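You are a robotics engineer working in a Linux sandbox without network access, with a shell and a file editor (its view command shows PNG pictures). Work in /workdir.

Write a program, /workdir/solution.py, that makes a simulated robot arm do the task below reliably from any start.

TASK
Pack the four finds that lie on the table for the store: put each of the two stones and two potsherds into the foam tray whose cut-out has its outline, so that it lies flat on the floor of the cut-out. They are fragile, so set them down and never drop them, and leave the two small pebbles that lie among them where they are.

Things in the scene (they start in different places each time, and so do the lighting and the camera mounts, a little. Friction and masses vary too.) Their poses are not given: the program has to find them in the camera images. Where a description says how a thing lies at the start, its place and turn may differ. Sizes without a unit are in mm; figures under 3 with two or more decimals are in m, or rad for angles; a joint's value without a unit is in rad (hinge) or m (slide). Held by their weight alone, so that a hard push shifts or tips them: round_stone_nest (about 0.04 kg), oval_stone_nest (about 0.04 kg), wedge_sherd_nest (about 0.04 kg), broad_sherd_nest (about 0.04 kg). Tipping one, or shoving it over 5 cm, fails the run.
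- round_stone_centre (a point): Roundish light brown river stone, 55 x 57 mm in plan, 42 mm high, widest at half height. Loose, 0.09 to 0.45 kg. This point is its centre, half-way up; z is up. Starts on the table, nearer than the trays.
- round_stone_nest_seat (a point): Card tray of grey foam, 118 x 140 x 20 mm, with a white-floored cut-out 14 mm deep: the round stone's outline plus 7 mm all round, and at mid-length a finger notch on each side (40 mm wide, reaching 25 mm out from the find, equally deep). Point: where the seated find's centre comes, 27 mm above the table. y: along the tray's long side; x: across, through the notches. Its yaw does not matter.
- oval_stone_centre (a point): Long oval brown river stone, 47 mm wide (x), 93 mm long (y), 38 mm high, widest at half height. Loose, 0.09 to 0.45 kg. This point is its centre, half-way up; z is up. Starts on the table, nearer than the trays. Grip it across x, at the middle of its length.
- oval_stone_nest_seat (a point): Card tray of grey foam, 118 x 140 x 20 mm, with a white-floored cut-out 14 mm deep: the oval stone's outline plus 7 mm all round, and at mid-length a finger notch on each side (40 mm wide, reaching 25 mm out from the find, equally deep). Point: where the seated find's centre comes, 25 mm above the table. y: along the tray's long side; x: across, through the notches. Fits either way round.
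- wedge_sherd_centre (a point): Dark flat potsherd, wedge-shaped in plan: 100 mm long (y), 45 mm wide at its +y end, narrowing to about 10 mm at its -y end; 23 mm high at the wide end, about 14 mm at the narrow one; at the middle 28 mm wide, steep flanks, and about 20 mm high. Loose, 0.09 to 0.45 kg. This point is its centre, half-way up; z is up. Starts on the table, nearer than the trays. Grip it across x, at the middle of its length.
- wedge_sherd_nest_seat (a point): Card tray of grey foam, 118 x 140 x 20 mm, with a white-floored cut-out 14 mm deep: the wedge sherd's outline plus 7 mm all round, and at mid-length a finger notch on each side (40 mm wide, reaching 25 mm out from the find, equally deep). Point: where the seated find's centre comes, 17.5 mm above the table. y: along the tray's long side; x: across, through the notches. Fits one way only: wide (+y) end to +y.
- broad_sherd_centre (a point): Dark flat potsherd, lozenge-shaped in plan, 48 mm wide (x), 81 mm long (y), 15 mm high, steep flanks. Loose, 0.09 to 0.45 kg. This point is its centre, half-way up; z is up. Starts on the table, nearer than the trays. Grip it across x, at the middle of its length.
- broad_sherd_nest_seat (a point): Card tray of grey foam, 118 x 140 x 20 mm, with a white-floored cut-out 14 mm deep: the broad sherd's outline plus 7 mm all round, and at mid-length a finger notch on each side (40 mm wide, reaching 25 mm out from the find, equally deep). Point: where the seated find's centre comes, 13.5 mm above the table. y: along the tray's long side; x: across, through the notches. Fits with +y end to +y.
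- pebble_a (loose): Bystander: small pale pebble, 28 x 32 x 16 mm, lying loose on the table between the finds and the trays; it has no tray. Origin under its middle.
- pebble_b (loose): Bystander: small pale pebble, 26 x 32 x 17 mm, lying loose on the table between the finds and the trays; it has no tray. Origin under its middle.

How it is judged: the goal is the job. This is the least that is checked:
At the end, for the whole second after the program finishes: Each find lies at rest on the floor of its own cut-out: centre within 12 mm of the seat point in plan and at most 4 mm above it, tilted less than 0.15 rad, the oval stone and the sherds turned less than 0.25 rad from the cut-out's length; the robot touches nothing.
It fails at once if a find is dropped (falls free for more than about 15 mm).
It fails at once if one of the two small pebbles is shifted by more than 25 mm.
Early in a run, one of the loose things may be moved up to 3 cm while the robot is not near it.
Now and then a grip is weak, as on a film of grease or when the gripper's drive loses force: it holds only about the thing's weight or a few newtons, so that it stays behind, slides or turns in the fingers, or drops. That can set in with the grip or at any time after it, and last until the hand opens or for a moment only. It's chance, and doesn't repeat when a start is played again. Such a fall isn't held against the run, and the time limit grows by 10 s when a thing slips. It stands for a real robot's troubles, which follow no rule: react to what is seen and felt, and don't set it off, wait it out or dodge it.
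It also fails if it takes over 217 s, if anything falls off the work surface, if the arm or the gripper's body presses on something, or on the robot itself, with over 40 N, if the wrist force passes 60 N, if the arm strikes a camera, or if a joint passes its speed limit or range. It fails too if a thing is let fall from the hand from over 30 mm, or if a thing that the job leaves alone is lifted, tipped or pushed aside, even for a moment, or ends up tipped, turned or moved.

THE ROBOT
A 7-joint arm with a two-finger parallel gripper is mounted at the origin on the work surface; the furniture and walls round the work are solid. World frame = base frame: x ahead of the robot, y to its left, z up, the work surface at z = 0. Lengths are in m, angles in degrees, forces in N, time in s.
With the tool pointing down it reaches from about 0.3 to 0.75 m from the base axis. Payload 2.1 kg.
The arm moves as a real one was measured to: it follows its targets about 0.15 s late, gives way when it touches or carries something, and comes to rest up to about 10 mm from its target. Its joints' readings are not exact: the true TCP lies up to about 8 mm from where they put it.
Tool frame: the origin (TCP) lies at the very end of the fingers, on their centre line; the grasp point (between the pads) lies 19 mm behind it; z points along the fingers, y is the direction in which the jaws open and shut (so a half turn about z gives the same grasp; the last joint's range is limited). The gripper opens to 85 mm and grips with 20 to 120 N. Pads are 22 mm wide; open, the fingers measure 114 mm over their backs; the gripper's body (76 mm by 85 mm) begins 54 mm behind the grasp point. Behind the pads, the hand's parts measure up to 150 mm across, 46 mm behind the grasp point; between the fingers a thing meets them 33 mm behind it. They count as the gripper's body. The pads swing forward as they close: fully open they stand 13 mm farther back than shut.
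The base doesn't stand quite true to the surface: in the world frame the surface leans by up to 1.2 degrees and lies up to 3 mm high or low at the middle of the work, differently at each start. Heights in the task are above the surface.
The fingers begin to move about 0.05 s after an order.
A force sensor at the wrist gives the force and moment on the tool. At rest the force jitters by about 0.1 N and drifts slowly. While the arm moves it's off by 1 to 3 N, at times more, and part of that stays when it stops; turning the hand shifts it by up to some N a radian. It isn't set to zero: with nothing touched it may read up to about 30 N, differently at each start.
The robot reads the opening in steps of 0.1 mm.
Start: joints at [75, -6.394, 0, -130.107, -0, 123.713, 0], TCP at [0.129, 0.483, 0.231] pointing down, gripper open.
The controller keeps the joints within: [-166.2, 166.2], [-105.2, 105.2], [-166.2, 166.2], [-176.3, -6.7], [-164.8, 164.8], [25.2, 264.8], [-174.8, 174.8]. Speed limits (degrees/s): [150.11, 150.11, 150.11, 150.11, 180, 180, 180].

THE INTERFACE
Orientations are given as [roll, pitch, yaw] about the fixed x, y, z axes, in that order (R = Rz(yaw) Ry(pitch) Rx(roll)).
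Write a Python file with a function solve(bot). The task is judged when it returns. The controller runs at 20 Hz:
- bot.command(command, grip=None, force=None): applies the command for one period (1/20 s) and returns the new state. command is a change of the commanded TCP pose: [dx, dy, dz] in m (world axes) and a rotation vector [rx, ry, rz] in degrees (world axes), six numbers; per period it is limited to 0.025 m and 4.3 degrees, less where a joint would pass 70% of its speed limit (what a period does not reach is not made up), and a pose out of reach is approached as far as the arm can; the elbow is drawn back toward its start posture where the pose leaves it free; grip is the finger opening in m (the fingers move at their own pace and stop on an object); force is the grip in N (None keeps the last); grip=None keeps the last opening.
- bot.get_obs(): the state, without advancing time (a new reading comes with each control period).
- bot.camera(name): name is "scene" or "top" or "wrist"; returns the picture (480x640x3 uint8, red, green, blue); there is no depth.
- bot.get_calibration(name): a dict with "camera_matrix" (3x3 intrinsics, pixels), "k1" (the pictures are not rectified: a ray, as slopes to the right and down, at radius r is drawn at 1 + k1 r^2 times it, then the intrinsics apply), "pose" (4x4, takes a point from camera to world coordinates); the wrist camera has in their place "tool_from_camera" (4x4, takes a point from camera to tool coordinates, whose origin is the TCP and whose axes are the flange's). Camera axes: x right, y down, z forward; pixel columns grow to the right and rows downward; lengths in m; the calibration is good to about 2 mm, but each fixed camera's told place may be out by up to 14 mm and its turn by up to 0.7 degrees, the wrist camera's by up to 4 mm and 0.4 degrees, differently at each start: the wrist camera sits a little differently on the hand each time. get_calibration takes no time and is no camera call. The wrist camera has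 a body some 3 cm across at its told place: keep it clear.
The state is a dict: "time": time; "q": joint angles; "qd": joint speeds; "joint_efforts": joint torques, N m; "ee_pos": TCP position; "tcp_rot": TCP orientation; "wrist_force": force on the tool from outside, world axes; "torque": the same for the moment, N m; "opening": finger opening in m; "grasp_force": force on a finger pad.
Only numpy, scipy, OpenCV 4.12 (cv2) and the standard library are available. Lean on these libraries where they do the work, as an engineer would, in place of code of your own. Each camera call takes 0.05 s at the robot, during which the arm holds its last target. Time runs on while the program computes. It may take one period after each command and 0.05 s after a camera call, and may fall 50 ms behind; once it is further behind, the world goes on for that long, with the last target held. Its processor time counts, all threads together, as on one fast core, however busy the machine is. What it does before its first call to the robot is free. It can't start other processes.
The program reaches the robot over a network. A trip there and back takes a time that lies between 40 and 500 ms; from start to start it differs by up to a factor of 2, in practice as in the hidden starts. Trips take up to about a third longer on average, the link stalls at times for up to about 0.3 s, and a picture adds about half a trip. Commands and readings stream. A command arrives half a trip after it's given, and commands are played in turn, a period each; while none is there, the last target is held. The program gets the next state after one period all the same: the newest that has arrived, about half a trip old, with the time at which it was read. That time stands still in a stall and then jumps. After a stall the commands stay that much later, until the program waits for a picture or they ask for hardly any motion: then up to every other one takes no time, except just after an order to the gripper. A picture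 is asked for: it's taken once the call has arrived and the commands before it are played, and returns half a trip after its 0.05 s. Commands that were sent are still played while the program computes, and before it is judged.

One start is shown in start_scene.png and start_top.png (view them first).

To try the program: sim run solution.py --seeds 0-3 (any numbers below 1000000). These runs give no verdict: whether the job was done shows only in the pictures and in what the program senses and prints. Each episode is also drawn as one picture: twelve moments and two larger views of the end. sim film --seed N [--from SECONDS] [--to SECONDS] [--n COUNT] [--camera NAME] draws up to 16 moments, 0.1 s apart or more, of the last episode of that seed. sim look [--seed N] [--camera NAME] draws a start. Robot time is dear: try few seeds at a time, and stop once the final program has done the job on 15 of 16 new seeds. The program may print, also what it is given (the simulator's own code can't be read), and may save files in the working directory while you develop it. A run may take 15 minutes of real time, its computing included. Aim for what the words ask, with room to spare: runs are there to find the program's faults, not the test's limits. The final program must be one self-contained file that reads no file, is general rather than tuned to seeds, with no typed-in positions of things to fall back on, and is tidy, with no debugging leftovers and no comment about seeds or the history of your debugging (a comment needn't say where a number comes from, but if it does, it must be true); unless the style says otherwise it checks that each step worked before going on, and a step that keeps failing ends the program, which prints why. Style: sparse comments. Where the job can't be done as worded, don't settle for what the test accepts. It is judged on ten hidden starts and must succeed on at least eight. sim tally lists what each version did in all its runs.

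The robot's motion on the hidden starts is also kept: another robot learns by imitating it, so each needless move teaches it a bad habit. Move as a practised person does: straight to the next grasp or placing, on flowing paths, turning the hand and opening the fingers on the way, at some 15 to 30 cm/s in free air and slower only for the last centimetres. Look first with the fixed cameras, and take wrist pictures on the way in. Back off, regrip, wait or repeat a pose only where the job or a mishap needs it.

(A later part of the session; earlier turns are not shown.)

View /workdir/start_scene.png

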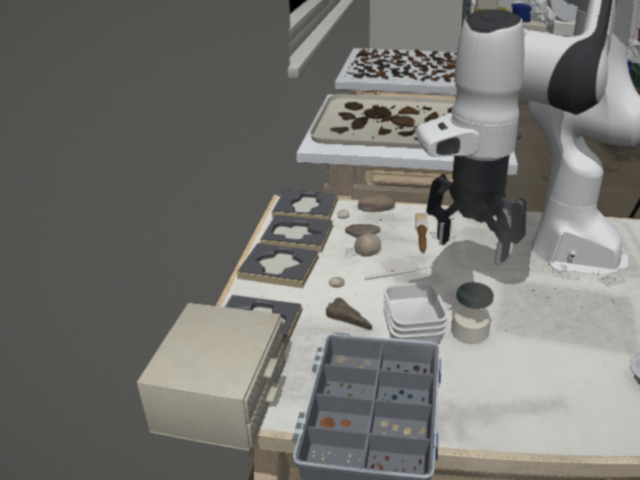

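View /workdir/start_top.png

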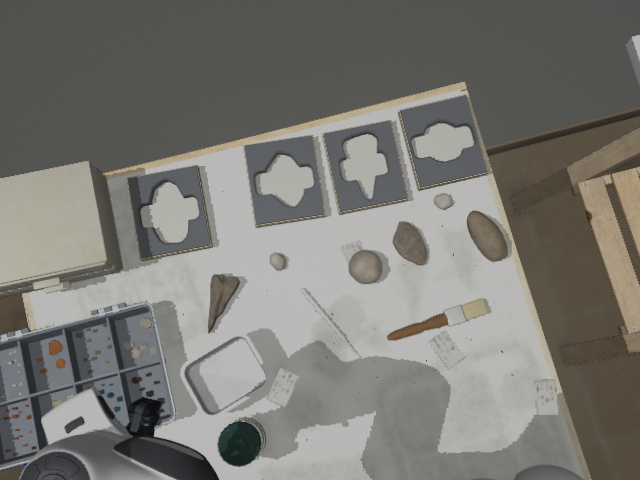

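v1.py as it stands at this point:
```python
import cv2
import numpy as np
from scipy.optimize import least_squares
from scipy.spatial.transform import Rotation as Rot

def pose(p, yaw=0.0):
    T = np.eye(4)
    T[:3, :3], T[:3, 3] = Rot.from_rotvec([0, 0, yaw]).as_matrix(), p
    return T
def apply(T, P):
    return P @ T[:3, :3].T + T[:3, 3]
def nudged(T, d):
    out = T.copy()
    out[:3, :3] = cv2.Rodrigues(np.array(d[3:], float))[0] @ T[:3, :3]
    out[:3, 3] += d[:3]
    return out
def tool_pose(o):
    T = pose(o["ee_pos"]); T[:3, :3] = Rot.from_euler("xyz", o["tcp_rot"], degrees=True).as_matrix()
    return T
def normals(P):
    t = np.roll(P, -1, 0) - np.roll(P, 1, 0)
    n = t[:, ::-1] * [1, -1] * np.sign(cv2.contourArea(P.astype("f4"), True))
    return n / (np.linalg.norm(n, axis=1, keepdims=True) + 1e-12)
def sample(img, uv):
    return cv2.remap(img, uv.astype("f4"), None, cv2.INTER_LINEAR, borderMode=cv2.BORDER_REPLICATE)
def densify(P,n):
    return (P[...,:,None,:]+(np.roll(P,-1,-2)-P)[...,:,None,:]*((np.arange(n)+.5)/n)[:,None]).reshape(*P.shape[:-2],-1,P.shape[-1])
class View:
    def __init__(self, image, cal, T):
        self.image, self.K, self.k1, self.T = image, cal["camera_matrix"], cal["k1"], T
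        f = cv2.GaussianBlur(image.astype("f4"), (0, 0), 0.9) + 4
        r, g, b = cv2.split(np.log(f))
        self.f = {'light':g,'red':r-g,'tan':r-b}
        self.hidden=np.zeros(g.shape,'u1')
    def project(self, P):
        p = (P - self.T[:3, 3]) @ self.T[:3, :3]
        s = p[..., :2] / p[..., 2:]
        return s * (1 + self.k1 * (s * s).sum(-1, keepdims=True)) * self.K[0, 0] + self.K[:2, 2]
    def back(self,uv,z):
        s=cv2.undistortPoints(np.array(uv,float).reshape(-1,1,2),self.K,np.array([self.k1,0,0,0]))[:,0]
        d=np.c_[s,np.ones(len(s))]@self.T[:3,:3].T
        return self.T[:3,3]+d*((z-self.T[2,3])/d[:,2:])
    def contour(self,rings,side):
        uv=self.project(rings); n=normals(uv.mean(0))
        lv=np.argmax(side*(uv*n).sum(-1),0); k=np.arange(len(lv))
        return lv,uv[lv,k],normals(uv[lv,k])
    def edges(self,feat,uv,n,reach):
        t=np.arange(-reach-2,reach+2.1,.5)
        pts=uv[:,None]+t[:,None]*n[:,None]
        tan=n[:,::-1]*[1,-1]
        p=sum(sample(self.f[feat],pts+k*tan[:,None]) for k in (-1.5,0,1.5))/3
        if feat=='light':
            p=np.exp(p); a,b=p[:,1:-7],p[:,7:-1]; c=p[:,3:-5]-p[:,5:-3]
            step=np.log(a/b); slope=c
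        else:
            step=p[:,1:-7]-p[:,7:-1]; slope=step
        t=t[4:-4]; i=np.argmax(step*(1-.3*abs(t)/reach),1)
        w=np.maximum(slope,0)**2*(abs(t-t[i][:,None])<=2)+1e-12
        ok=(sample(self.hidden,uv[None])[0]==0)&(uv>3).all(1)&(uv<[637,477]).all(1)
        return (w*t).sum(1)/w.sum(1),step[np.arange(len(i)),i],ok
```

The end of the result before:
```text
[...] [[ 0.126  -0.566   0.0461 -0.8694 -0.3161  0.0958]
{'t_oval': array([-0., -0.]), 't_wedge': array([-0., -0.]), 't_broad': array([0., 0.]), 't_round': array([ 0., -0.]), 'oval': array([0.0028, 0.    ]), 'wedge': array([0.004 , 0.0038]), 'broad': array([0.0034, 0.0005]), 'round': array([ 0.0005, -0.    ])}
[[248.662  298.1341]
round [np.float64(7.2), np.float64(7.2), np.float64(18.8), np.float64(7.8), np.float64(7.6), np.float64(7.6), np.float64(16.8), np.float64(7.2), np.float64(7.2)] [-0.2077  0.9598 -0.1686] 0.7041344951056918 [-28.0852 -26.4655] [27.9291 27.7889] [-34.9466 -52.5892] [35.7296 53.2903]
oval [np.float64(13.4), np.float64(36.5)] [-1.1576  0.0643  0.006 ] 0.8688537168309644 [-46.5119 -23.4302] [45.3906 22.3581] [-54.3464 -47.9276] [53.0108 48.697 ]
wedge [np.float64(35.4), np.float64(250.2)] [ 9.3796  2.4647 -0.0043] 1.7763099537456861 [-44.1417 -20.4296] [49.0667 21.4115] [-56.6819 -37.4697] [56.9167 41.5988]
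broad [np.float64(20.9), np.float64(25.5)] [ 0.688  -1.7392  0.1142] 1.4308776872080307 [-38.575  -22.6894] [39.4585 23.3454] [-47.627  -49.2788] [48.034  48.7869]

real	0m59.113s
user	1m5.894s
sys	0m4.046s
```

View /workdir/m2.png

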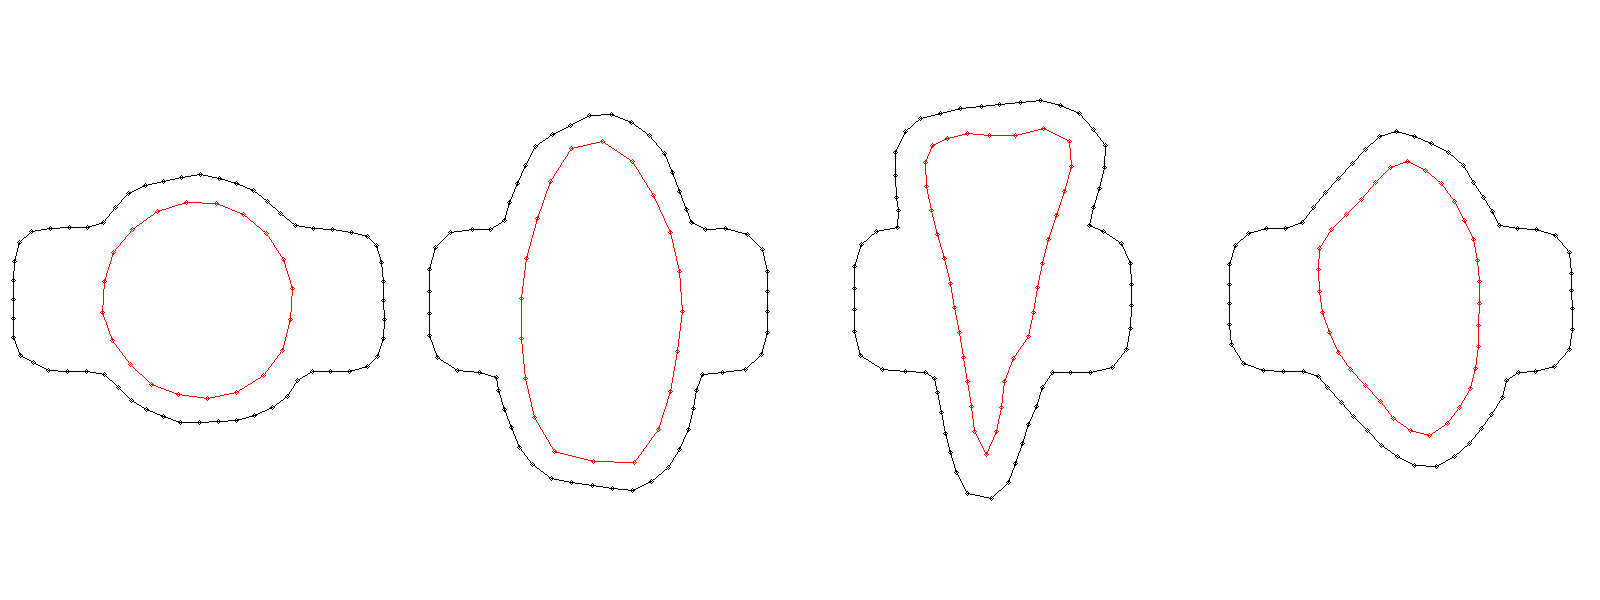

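```bash
cd /workdir; python3 - <<'E'
s=open('v1.py').read()
a=s.index("        if feat=='light':");b=s.index("        ok=(sample")
s=s[:a]+'''        step=p[:,1:-7]-p[:,7:-1]
        c=sum(sample(self.rgb,pts+k*tan[:,None]) for k in (-1.5,0,1.5))
        slope=np.linalg.norm(c[:,3:-5]-c[:,5:-3],axis=2) if feat!='tan' else np.maximum(step,0)
        t=t[4:-4]; i=np.argmax(step*(1-.3*abs(t)/reach),1)
        w=slope**4*np.exp(-((t-t[i][:,None])/2)**2)*(abs(t-t[i][:,None])<=3)+1e-12
'''+s[b:]
s=s.replace("        self.hidden=","        self.rgb=f\n        self.hidden=")
open('v1.py','w').write(s)
E
time python3 t6.py | grep -v '^ \['
```

View /workdir/m2.png

```text
14 0.3541479646667651 [-0.0005 -0.0024  0.0024  0.0035 -0.0027 -0.0067 -0.0005 -0.0004 -0.0023 -0.0054  0.006 ]
10 0.3042810093495111 [-0.0005 -0.0023  0.0024  0.004  -0.0028 -0.0065 -0.0003 -0.0007 -0.0027  0.0054  0.0052]
6 0.27886076988234293 [-0.0003 -0.0023  0.0024  0.0042 -0.0036 -0.0065 -0.0003 -0.0008 -0.0022  0.0055  0.0045]
6 0.2841265235917519 [-0.0003 -0.0023  0.0024  0.0042 -0.0034 -0.0065 -0.0004 -0.0006 -0.0023  0.0061  0.0044]
4 0.26368000966682603 [-0.0002 -0.0023  0.0023  0.0043 -0.0037 -0.0065 -0.0004 -0.0003 -0.0025  0.0053  0.0036]
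4 0.2573084542945303 [-0.0001 -0.0023  0.0023  0.0043 -0.0038 -0.0066 -0.0004 -0.0002 -0.0025  0.0049  0.0034]
3 0.23891049158060884 [-0.     -0.0023  0.0023  0.0043 -0.0043 -0.0065 -0.0004 -0.0001 -0.0019  0.0038  0.0027]
3 0.23861116144673855 [ 0.     -0.0023  0.0023  0.0043 -0.0045 -0.0066 -0.0004 -0.0001 -0.0017  0.0035  0.0026]
[[ 0.1912 -0.5484  0.0099 -0.8871 -0.4039  0.0233]
{'t_oval': array([0., 0.]), 't_wedge': array([ 0., -0.]), 't_broad': array([ 0., -0.]), 't_round': array([-0.,  0.]), 'oval': array([0.0022, 0.    ]), 'wedge': array([0.0033, 0.0034]), 'broad': array([0.003 , 0.0009]), 'round': array([0.0001, 0.    ])}
[[248.6784 298.2425]
round [np.float64(4.0), np.float64(3.7), np.float64(13.3), np.float64(4.9), np.float64(4.9), np.float64(5.4), np.float64(9.3), np.float64(10.9), np.float64(4.0)] [-0.0696  0.1932  0.1415] 0.39334651835896417 [-28.1322 -27.3365] [28.3385 28.3605] [-34.9472 -52.6118] [35.7911 53.3391]
oval [np.float64(6.0), np.float64(33.4)] [-1.0373  0.2674  0.0096] 0.2650506779854635 [-46.8147 -23.8552] [46.3626 23.0602] [-54.3241 -48.0095] [53.0512 48.7615]
wedge [np.float64(15.6), np.float64(244.8)] [ 8.5267  2.5738 -0.0103] 1.0110199695333688 [-47.5404 -20.9797] [49.1197 22.0126] [-56.701  -37.5239] [57.0724 41.6668]
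broad [np.float64(10.2), np.float64(17.4)] [ 0.4445 -1.9861  0.1377] 0.8820438596800065 [-39.0639 -23.3893] [39.8063 24.0958] [-47.641  -49.2635] [48.1517 48.8282]

real	0m56.712s
user	1m4.129s
sys	0m3.509s
```

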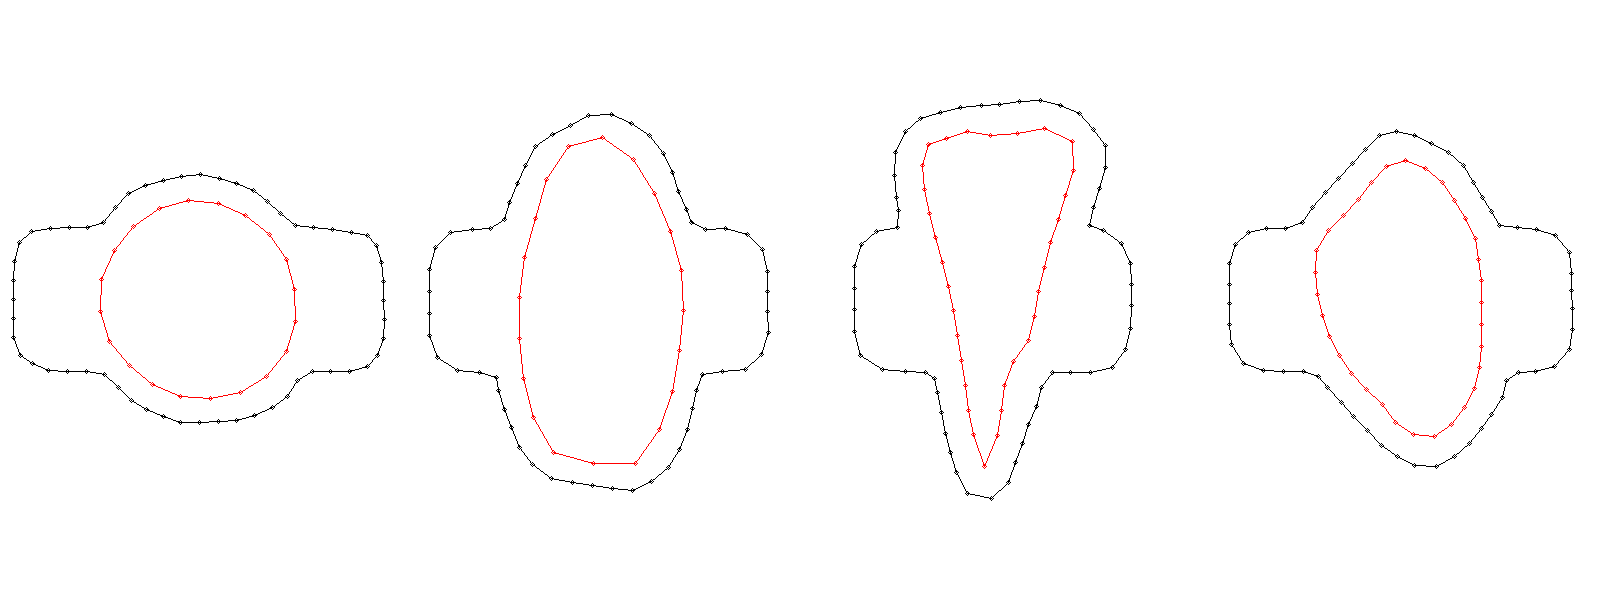

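```bash
cd /workdir; cat > gen.py <<'E'
import pickle,cv2,numpy as np,textwrap
SH=pickle.load(open('sh.pkl','rb'))
def fmt(P,eps):
    Q=cv2.approxPolyDP(P.astype('f4'),eps,True)[:,0]
    return textwrap.fill(' '.join('%.1f,%.1f'%tuple(q) for q in Q),92,initial_indent=' '*8,subsequent_indent=' '*8,break_on_hyphens=False)
n=dict(round='round stone',oval='oval stone',wedge='wedge sherd',broad='broad sherd')
SH['wedge']=(SH['wedge'][0]-[.5,0],SH['wedge'][1])
s='FIND_OUTLINES = {\n'+''.join(f'    "{n[k]}": """\n{fmt(SH[k][0],.3)}""",\n' for k in n if k!='round')+'}\n'
s+='CUT_OUTS = {\n'+''.join(f'    "{n[k]}": """\n{fmt(SH[k][1],.45)}""",\n' for k in n)+'}\n'
open('tables.txt','w').write(s)
E
python3 gen.py
cat > head.txt <<'E'
"""Pack two stones and two potsherds into their foam trays.

The top camera says roughly where everything lies. One wrist picture above each find and one
above its tray give the exact poses, by fitting known outlines to edges in the picture.
Every thing's frame has its origin under its middle, x along its length and z up.
"""
import cv2
import numpy as np
from scipy.spatial.transform import Rotation as Rot

cv2.setNumThreads(1)

# Plan outlines in mm, measured from wrist pictures.
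E
cat > body.txt <<'E'
DT = 0.05
TRAY_TOP, TRAY_FLOOR = 0.020, 0.006
GRIP_FORCE = 50
TIME_LIMIT = 200
MAX_TRIES = 5


class Failure(Exception):
    """A step kept failing."""


class Mishap(Exception):
    """One try at a find went wrong."""


# ---------------------------------------------------------------- geometry

def rotation(vector):
    return cv2.Rodrigues(np.array(vector, float))[0]


def pose(position, yaw=0.0):
    T = np.eye(4)
    T[:3, :3], T[:3, 3] = rotation([0, 0, yaw]), position
    return T


def nudged(T, d):
    """T shifted by d[:3] and turned about its own origin by d[3:], in world axes."""
    out = T.copy()
    out[:3, :3] = rotation(d[3:]) @ T[:3, :3]
    out[:3, 3] += d[:3]
    return out


def apply(T, points):
    return points @ T[:3, :3].T + T[:3, 3]


def relative(A, B):
    return np.linalg.inv(A) @ B


def difference(A, B):
    """The nudge that takes B to A."""
    return np.r_[A[:3, 3] - B[:3, 3], Rot.from_matrix(A[:3, :3] @ B[:3, :3].T).as_rotvec()]


def distance(A, B):
    return np.linalg.norm(A[:2, 3] - B[:2, 3])


def yaw_of(T):
    return np.arctan2(T[1, 0] - T[0, 1], T[0, 0] + T[1, 1])


def tilt_of(T):
    """The turn about a level axis that takes the vertical to T's z axis."""
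    axis = np.cross([0, 0, 1], T[:3, 2])
    size = np.linalg.norm(axis)
    return axis * np.arctan2(size, T[2, 2]) / (size + 1e-12)


def wrap(angle, period=2 * np.pi):
    return (angle + period / 2) % period - period / 2


def limited(vector, size):
    return vector * min(1.0, size / (np.linalg.norm(vector) + 1e-12))


def normals(polygon):
    along = np.roll(polygon, -1, 0) - np.roll(polygon, 1, 0)
    out = along[:, ::-1] * [1, -1] * np.sign(cv2.contourArea(polygon.astype("f4"), True))
    return out / (np.linalg.norm(out, axis=1, keepdims=True) + 1e-12)


def resampled(polygon, spacing):
    loop = np.r_[polygon, polygon[:1]]
    s = np.r_[0, np.cumsum(np.linalg.norm(np.diff(loop, axis=0), axis=1))]
    t = np.arange(spacing / 2, s[-1], spacing)
    return np.c_[np.interp(t, s, loop[:, 0]), np.interp(t, s, loop[:, 1])]


def rectangle(x, y):
    return np.array([[x, y], [-x, y], [-x, -y], [x, -y]])


def ellipse(x, y):
    a = np.linspace(0, 2 * np.pi, 48, endpoint=False)
    return np.c_[x * np.cos(a), y * np.sin(a)]


def parsed(text):
    return np.array([pair.split(",") for pair in text.split()], float) / 1000


def at_height(plan, z):
    return np.c_[plan, np.zeros(len(plan)) + z]


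def tip_setback(opening):
    """How far the fingertips stand behind the TCP."""
    return 0.0567 - np.sqrt(0.057 ** 2 - (opening / 2 - 0.0055) ** 2)


# ---------------------------------------------------------------- shapes

class Contour:
    """Stacked rings whose outermost (for a hole: innermost) image is an edge in the picture.

    Going outward, the picture's `feature` falls by about `contrast` or more (rises if negative).
    """

    def __init__(self, rings, feature, contrast, hole=False, used=True):
        self.rings, self.feature, self.contrast = np.array(rings), feature, contrast
        self.side = -1 if hole else 1
        self.used = np.ones(self.rings.shape[1], bool) & used


class Thing:
    """A shape, its pose as last seen, and the turn after which it looks the same."""

    def __init__(self, name, plan, height, contours, symmetry=2 * np.pi):
        self.name, self.plan, self.height = name, plan, height
        self.contours, self.symmetry = contours, symmetry
        self.T = None
        self.seen_close = False

    def points(self):
        return self.contours[0].rings.reshape(-1, 3)


def stone(name, plan, height, waist, feature="red", contrast=0.05, symmetry=2 * np.pi):
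    plan = resampled(plan, 0.003)
    rings = [at_height(plan * np.cos(a), waist + height / 2 * np.sin(a))
             for a in np.radians(np.arange(-60, 61, 12))]
    return Thing(name, plan, height, [Contour(rings, feature, contrast)], symmetry)


def sherd(name, height, top, slope):
    plan = resampled(parsed(FIND_OUTLINES[name]), 0.003)
    rings = [at_height(plan, 0.0045), at_height(plan, top + slope * plan[:, 0])]
    return Thing(name, plan, height, [Contour(rings, "red", 0.05)])


def tray(name):
    hole = resampled(parsed(CUT_OUTS[name]), 0.004)
    foam = resampled(rectangle(0.0683, 0.0572), 0.008)
    return Thing(name + " tray", rectangle(0.070, 0.059), TRAY_TOP, [
        Contour([at_height(hole, TRAY_FLOOR), at_height(hole, TRAY_TOP)], "light", 0.25, True),
        Contour([at_height(foam, TRAY_TOP)], "tan", -0.10)])


def fingertips(opening):
    """The tips' edges that stand out against the background, in the hand frame."""
    contours = []
    for side in (1, -1):
        tip = resampled(rectangle(0.008, 0.0034), 0.001)
        used = ((tip[:, 0] < -0.0079) & (abs(tip[:, 1]) < 0.0026)
                | (tip[:, 1] * side < -0.0033) & (abs(tip[:, 0]) < 0.006))
        ring = at_height(tip + [0, side * (opening / 2 + 0.0034)], tip_setback(opening))
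        contours.append(Contour([ring], "light", -0.5, used=used))
    return Thing("fingertips", None, 0.0, contours)


def hand_blocks(opening):
    """Convex blocks that cover the gripper as the wrist camera sees it, in the hand frame."""
    y, z = opening / 2, tip_setback(opening)
    sections = [[(0.009, y - 0.001, y + 0.008, z), (0.012, y - 0.001, y + 0.009, z + 0.012),
                 (0.012, y - 0.001, y + 0.016, z + 0.040)],
                [(0.019, y - 0.002, y + 0.022, z + 0.038), (0.020, 0.006, 0.075, 0.100)],
                [(0.014, y, y + 0.032, z + 0.046), (0.014, 0.04, 0.085, 0.100)],
                [(0.020, 0.0, 0.03, 0.070), (0.038, 0.0, 0.045, 0.090)]]
    return [np.array([[x, side * v, h] for w, y0, y1, h in block
                      for x in (-w, w) for v in (y0, y1)])
            for block in sections for side in (1, -1)]


# ---------------------------------------------------------------- vision

def sample(image, uv):
    return cv2.remap(image, uv.astype("f4"), None, cv2.INTER_LINEAR,
                     borderMode=cv2.BORDER_REPLICATE)


class View:
    """One picture and the camera's pose. Colour ratios hardly change in shadow."""

    def __init__(self, image, calibration, T):
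        self.K, self.k1, self.T = calibration["camera_matrix"], calibration["k1"], T
        self.rgb = cv2.GaussianBlur(image.astype("f4"), (0, 0), 0.9) + 4
        r, g, b = cv2.split(cv2.log(self.rgb))
        self.features = {"light": g, "red": r - g, "tan": r - b}
        self.hidden = np.ones(g.shape, "u1")
        self.hidden[4:-4, 4:-4] = 0

    def project(self, points):
        p = (points - self.T[:3, 3]) @ self.T[:3, :3]
        s = np.clip(p[..., :2] / np.maximum(p[..., 2:], 0.01), -1.8, 1.8)
        return s * (1 + self.k1 * (s * s).sum(-1, keepdims=True)) * self.K[0, 0] + self.K[:2, 2]

    def hide(self, points):
        hull = cv2.convexHull(self.project(points).round().astype("i4"))
        cv2.fillConvexPoly(self.hidden, hull, 1)
        cv2.polylines(self.hidden, [hull], True, 1, 7)

    def silhouette(self, contour, T):
        rings = apply(T, contour.rings)
        uv = self.project(rings)
        level = np.argmax(contour.side * (uv * normals(uv.mean(0))).sum(-1), 0)
        pick = level, np.arange(len(level))
        shown = contour.used & (sample(self.hidden, uv[pick][None])[0] == 0)
        return rings[pick][shown], uv[pick][shown], normals(uv[pick])[shown]

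    def edges(self, contour, uv, out, reach):
        """Offset in pixels along `out` to the best edge near each point, and its strength."""
        t = np.arange(-reach - 2, reach + 2.1, 0.5)
        lines = [uv[:, None] + t[:, None] * out[:, None] + k * out[:, None, ::-1] * [1, -1]
                 for k in (-1.5, 0, 1.5)]
        level = sum(sample(self.features[contour.feature], line) for line in lines) / 3
        step = (level[:, 1:-7] - level[:, 7:-1]) / contour.contrast
        if contour.feature == "tan":
            slope = np.maximum(step, 0)
        else:
            colour = sum(sample(self.rgb, line) for line in lines)
            slope = np.linalg.norm(colour[:, 3:-5] - colour[:, 5:-3], axis=2)
        t = t[4:-4]
        best = np.argmax(step * (1 - 0.3 * abs(t) / reach), 1)
        gap = t - t[best][:, None]
        weight = slope ** 4 * np.exp(-(gap / 2) ** 2) * (abs(gap) <= 3) + 1e-12
        return (weight * t).sum(1) / weight.sum(1), np.clip(step.max(1), 0, 1)

    def fit(self, thing, start, spread):
        """Robustly fit the pose, given its spread about `start`; returns pose and score 0..1."""
        T, spread = start, np.array(spread, float)
        px_per_mm = self.K[0, 0] / np.linalg.norm(start[:3, 3] - self.T[:3, 3]) / 1000
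        for reach in np.maximum(2, np.round(np.array([7, 5, 3, 2, 2]) * px_per_mm)):
            rows = []
            for contour in thing.contours:
                points, uv, out = self.silhouette(contour, T)
                if len(uv) < 5:
                    return start, 0.0
                moves = [np.eye(3)[k] + 0 * points for k in range(3)]
                moves += [np.cross(axis, points - T[:3, 3]) for axis in np.eye(3)]
                J = ((self.project(points + 1e-4 * np.array(moves)) - uv) * out).sum(-1).T / 1e-4
                rows.append((J, *self.edges(contour, uv, out, reach)))
            J, offset, strength = map(np.concatenate, zip(*rows))
            d, prior = np.zeros(6), difference(start, T)
            for scale in (reach, reach / 2, reach / 4, reach / 4):
                w = 0.4 * strength ** 2 / (1 + ((offset - J @ d) / scale) ** 2) ** 2
                d = np.linalg.solve(J.T * w @ J + np.diag(spread ** -2),
                                    J.T * w @ offset + prior / spread ** 2)
            T = nudged(T, d)
        tolerance = max(1.0, 1.3 * px_per_mm)
        agreement = strength * np.exp(-((offset - J @ d) / tolerance) ** 2)
        total = sum(c.used.sum() for c in thing.contours)
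        return T, agreement.sum() / max(len(agreement), 0.35 * total)

    def search(self, thing, centre, radius, yaws, cell, count):
        """The best few flat poses near `centre`, by matching outlines to a plan view."""
        half = int(np.abs(thing.plan).max() * 1.35 / cell) + 2
        steps = int(radius / cell)
        axis = np.arange(-steps - half, steps + half + 1) * cell
        x, y = np.meshgrid(centre[0] + axis, centre[1] + axis)
        fields = []
        for contour in thing.contours:
            z = centre[2] + contour.rings[..., 2].mean()
            uv = self.project(np.dstack([x, y, np.full_like(x, z)]))
            plan = cv2.GaussianBlur(sample(self.features[contour.feature], uv), (0, 0), 1.0)
            fall = -np.dstack(np.gradient(plan)[::-1]) / contour.contrast
            fall /= np.linalg.norm(fall, axis=2, keepdims=True) + 0.25
            fields.append(fall * (sample(self.hidden, uv) == 0)[..., None])
        scores = np.zeros((len(yaws), 2 * steps + 1, 2 * steps + 1), "f4")
        for score, yaw in zip(scores, yaws):
            for contour, field in zip(thing.contours, fields):
                ring = apply(pose([0, 0, 0], yaw), contour.rings[len(contour.rings) // 2])[:, :2]
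                cells = np.round(ring / cell).astype(int) + half
                for (u, v), out in zip(cells[contour.used], normals(ring)[contour.used]):
                    score += field[v:v + 2 * steps + 1, u:u + 2 * steps + 1] @ out.astype("f4")
        found, near = [], int(0.012 / cell)
        for _ in range(count):
            k, v, u = np.unravel_index(scores.argmax(), scores.shape)
            found.append(pose(centre + cell * np.array([u - steps, v - steps, 0]), yaws[k]))
            scores[abs(wrap(yaws - yaws[k])) < 0.6,
                   max(v - near, 0):v + near + 1, max(u - near, 0):u + near + 1] = -np.inf
        return found
E
cat head.txt tables.txt body.txt > lib.py; cat tables.txt
cat > t7.py <<'E'
from lib import *
import pickle,glob,time
D=pickle.load(open(glob.glob('d/p1*')[0],'rb'));cal=D['cal']['wrist'];FLIP=np.diag([1.,-1,-1,1]);ims=[]
tfc=nudged(cal['tool_from_camera'],[0,-.0023,.0023,0,0,0])
for i in (18,19,20,21):
    im,o,_=D['shots'][i];v=View(im,cal,FLIP@tfc)
    print(v.fit(fingertips(o['opening']),np.eye(4),[.004]*3+[1e-4]*3))
    for b in hand_blocks(o['opening']): v.hide(b)
    im=im[...,::-1].copy();im[...,2][v.hidden>0]=150;ims.append(im)
cv2.imwrite('m.png',np.vstack([np.hstack(ims[:2]),np.hstack(ims[2:])]))
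v=View(D['top'],D['cal']['top'],D['cal']['top']['pose'])
for th in [sherd('wedge sherd',.023,.019,.09),tray('oval stone')]:
    t=time.time();c=v.search(th,np.array([.45,.25,0]),.4,np.radians(np.arange(0,360,15.)),.003,4);t1=time.time()
    print([(T[:2,3].round(3),round(s,2)) for T,s in [v.fit(th,T,[.02,.02,1e-4,1e-3,1e-3,.3]) for T in c]],t1-t,time.time()-t1)
E
python3 t7.py
```

View /workdir/m.png

```text
FIND_OUTLINES = {
    "oval stone": """
        -46.8,-10.1 -37.1,-17.1 -26.0,-20.7 -14.6,-22.7 -3.0,-23.9 8.5,-23.1 19.6,-20.1
        30.3,-15.6 40.2,-9.6 46.4,-0.6 43.7,9.0 34.4,15.2 12.1,21.5 0.6,23.0 -11.0,23.1
        -22.5,22.0 -33.7,19.1 -43.5,13.3 -46.6,1.9""",
    "wedge sherd": """
        -48.0,4.4 -39.2,0.7 -24.9,-1.4 -18.2,-4.0 -12.1,-8.2 15.8,-14.5 36.5,-21.0
        44.7,-20.6 48.6,-12.7 47.0,-4.9 46.4,2.7 47.7,9.2 43.8,20.5 38.0,22.0 31.1,21.5
        -3.6,13.4 -31.9,9.1 -39.0,7.6""",
    "broad sherd": """
        -39.1,-9.8 -35.6,-14.8 -30.7,-18.5 -25.3,-21.3 -19.3,-22.8 -13.2,-23.3 5.5,-23.3
        17.7,-21.5 28.5,-15.5 33.7,-12.0 37.6,-7.2 39.8,-1.5 38.2,3.8 28.8,11.9 19.7,20.5
        14.2,24.0 7.8,24.1 1.5,23.5 -4.6,22.2 -10.4,20.2 -15.9,17.3 -20.9,13.8 -29.8,5.1
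        -34.9,1.4 -38.3,-3.8""",
}
CUT_OUTS = {
    "round stone": """
        -11.1,-52.3 -16.0,-50.8 -19.0,-47.9 -20.4,-42.8 -20.4,-32.0 -23.0,-28.0 -27.5,-24.9
        -30.8,-20.7 -33.0,-15.6 -34.4,-10.5 -34.9,5.6 -31.3,15.2 -28.6,19.5 -21.2,27.2
        -20.1,43.2 -15.9,51.3 -10.7,53.3 11.1,53.1 16.4,51.7 19.6,48.1 20.5,42.8 20.7,32.1
        22.2,27.5 30.5,20.5 32.7,15.5 35.8,-0.2 31.3,-15.2 21.3,-27.2 20.3,-37.7 18.3,-47.9
        15.6,-50.5 10.7,-51.9 5.3,-52.5""",
    "oval stone": """
        -54.3,-9.3 -51.9,-14.7 -47.8,-19.5 -42.7,-22.8 -21.3,-29.4 -19.9,-41.5 -15.5,-46.2
        -9.2,-48.0 8.1,-47.8 14.5,-46.5 18.8,-42.2 20.6,-36.0 20.1,-30.2 22.0,-26.1
        41.9,-18.2 46.9,-14.0 50.5,-9.0 53.1,-3.3 52.7,3.1 47.3,13.7 43.8,18.4 38.6,21.3
        22.9,27.3 20.3,31.4 19.3,42.6 15.0,47.1 8.7,48.8 -10.2,48.7 -16.4,46.5 -20.2,40.7
        -20.7,34.6 -22.1,29.6 -26.0,28.9 -42.0,23.1 -47.0,19.2 -51.0,14.0 -54.0,-3.5""",
    "wedge sherd": """
        -56.7,2.4 -52.1,-2.4 -24.9,-12.0 -20.8,-15.1 -20.7,-25.8 -19.2,-32.2 -14.1,-35.9
        -8.1,-37.2 10.5,-37.3 16.3,-34.6 19.7,-29.7 21.4,-25.6 37.7,-30.0 44.2,-30.0
        53.4,-22.6 57.1,-11.7 54.9,11.2 52.0,22.7 48.1,27.0 42.0,29.9 35.5,30.0 25.7,29.0
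        20.8,29.4 19.6,35.3 15.8,39.6 9.6,41.6 -9.1,41.6 -15.8,39.8 -19.9,33.6 -20.7,21.4
        -22.5,18.8 -49.3,12.5 -55.3,9.4""",
    "broad sherd": """
        -47.6,-10.4 -44.7,-15.5 -41.1,-19.8 -27.8,-29.2 -23.0,-30.5 -20.6,-33.7 -20.5,-38.7
        -18.9,-44.2 -14.0,-48.4 -2.5,-49.3 13.5,-48.4 18.5,-44.5 20.1,-39.0 21.2,-28.5
        38.3,-18.0 42.2,-13.8 46.9,-4.1 48.2,1.0 46.9,6.0 30.7,21.3 22.1,27.9 20.5,32.7
        20.4,38.2 19.2,43.2 15.7,47.1 10.3,48.7 -12.8,48.1 -18.1,44.7 -20.2,38.9 -20.5,27.5
        -21.8,23.3 -41.5,5.3 -47.4,-4.3""",
}
(array([[ 1.00000000e+00, -7.53632183e-07,  7.18857905e-09,
        -6.29420011e-05],
       [ 7.53632180e-07,  1.00000000e+00,  3.58545627e-07,
        -1.13665815e-03],
       [-7.18884930e-09, -3.58545622e-07,  1.00000000e+00,
        -1.56543131e-06],
       [ 0.00000000e+00,  0.00000000e+00,  0.00000000e+00,
         1.00000000e+00]]), np.float64(0.9973699544617981))
(array([[ 1.00000000e+00, -7.46979962e-07, -6.05870495e-09,
        -1.99558269e-04],
       [ 7.46979963e-07,  1.00000000e+00,  3.07030542e-07,
        -1.20917312e-03],
       [ 6.05847559e-09, -3.07030547e-07,  1.00000000e+00,
         3.82798122e-04],
       [ 0.00000000e+00,  0.00000000e+00,  0.00000000e+00,
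         1.00000000e+00]]), np.float64(0.9808269811908343))
(array([[ 1.00000000e+00, -2.12029312e-07, -9.13061580e-09,
        -4.58321134e-04],
       [ 2.12029313e-07,  1.00000000e+00,  1.03051329e-07,
        -1.24954783e-03],
       [ 9.13059396e-09, -1.03051331e-07,  1.00000000e+00,
         7.16115679e-04],
       [ 0.00000000e+00,  0.00000000e+00,  0.00000000e+00,
         1.00000000e+00]]), np.float64(0.9740016275609771))
(array([[ 1.00000000e+00,  7.83411579e-08,  4.74127776e-09,
         1.57819436e-03],
       [-7.83411580e-08,  1.00000000e+00,  2.52245094e-08,
        -1.85953021e-04],
       [-4.74127581e-09, -2.52245097e-08,  1.00000000e+00,
        -4.40937006e-03],
       [ 0.00000000e+00,  0.00000000e+00,  0.00000000e+00,
         1.00000000e+00]]), np.float64(0.727438119503316))
[(array([0.36, 0.22]), np.float64(0.8)), (array([0.315, 0.103]), np.float64(0.45)), (array([0.314, 0.1  ]), np.float64(0.39)), (array([0.308, 0.099]), np.float64(0.46))] 0.4995133876800537 0.026823997497558594
[(array([0.596, 0.059]), np.float64(0.54)), (array([0.592, 0.06 ]), np.float64(0.46)), (array([0.567, 0.205]), np.float64(0.35)), (array([0.529, 0.333]), np.float64(0.38))] 0.22676420211791992 0.042636871337890625
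```

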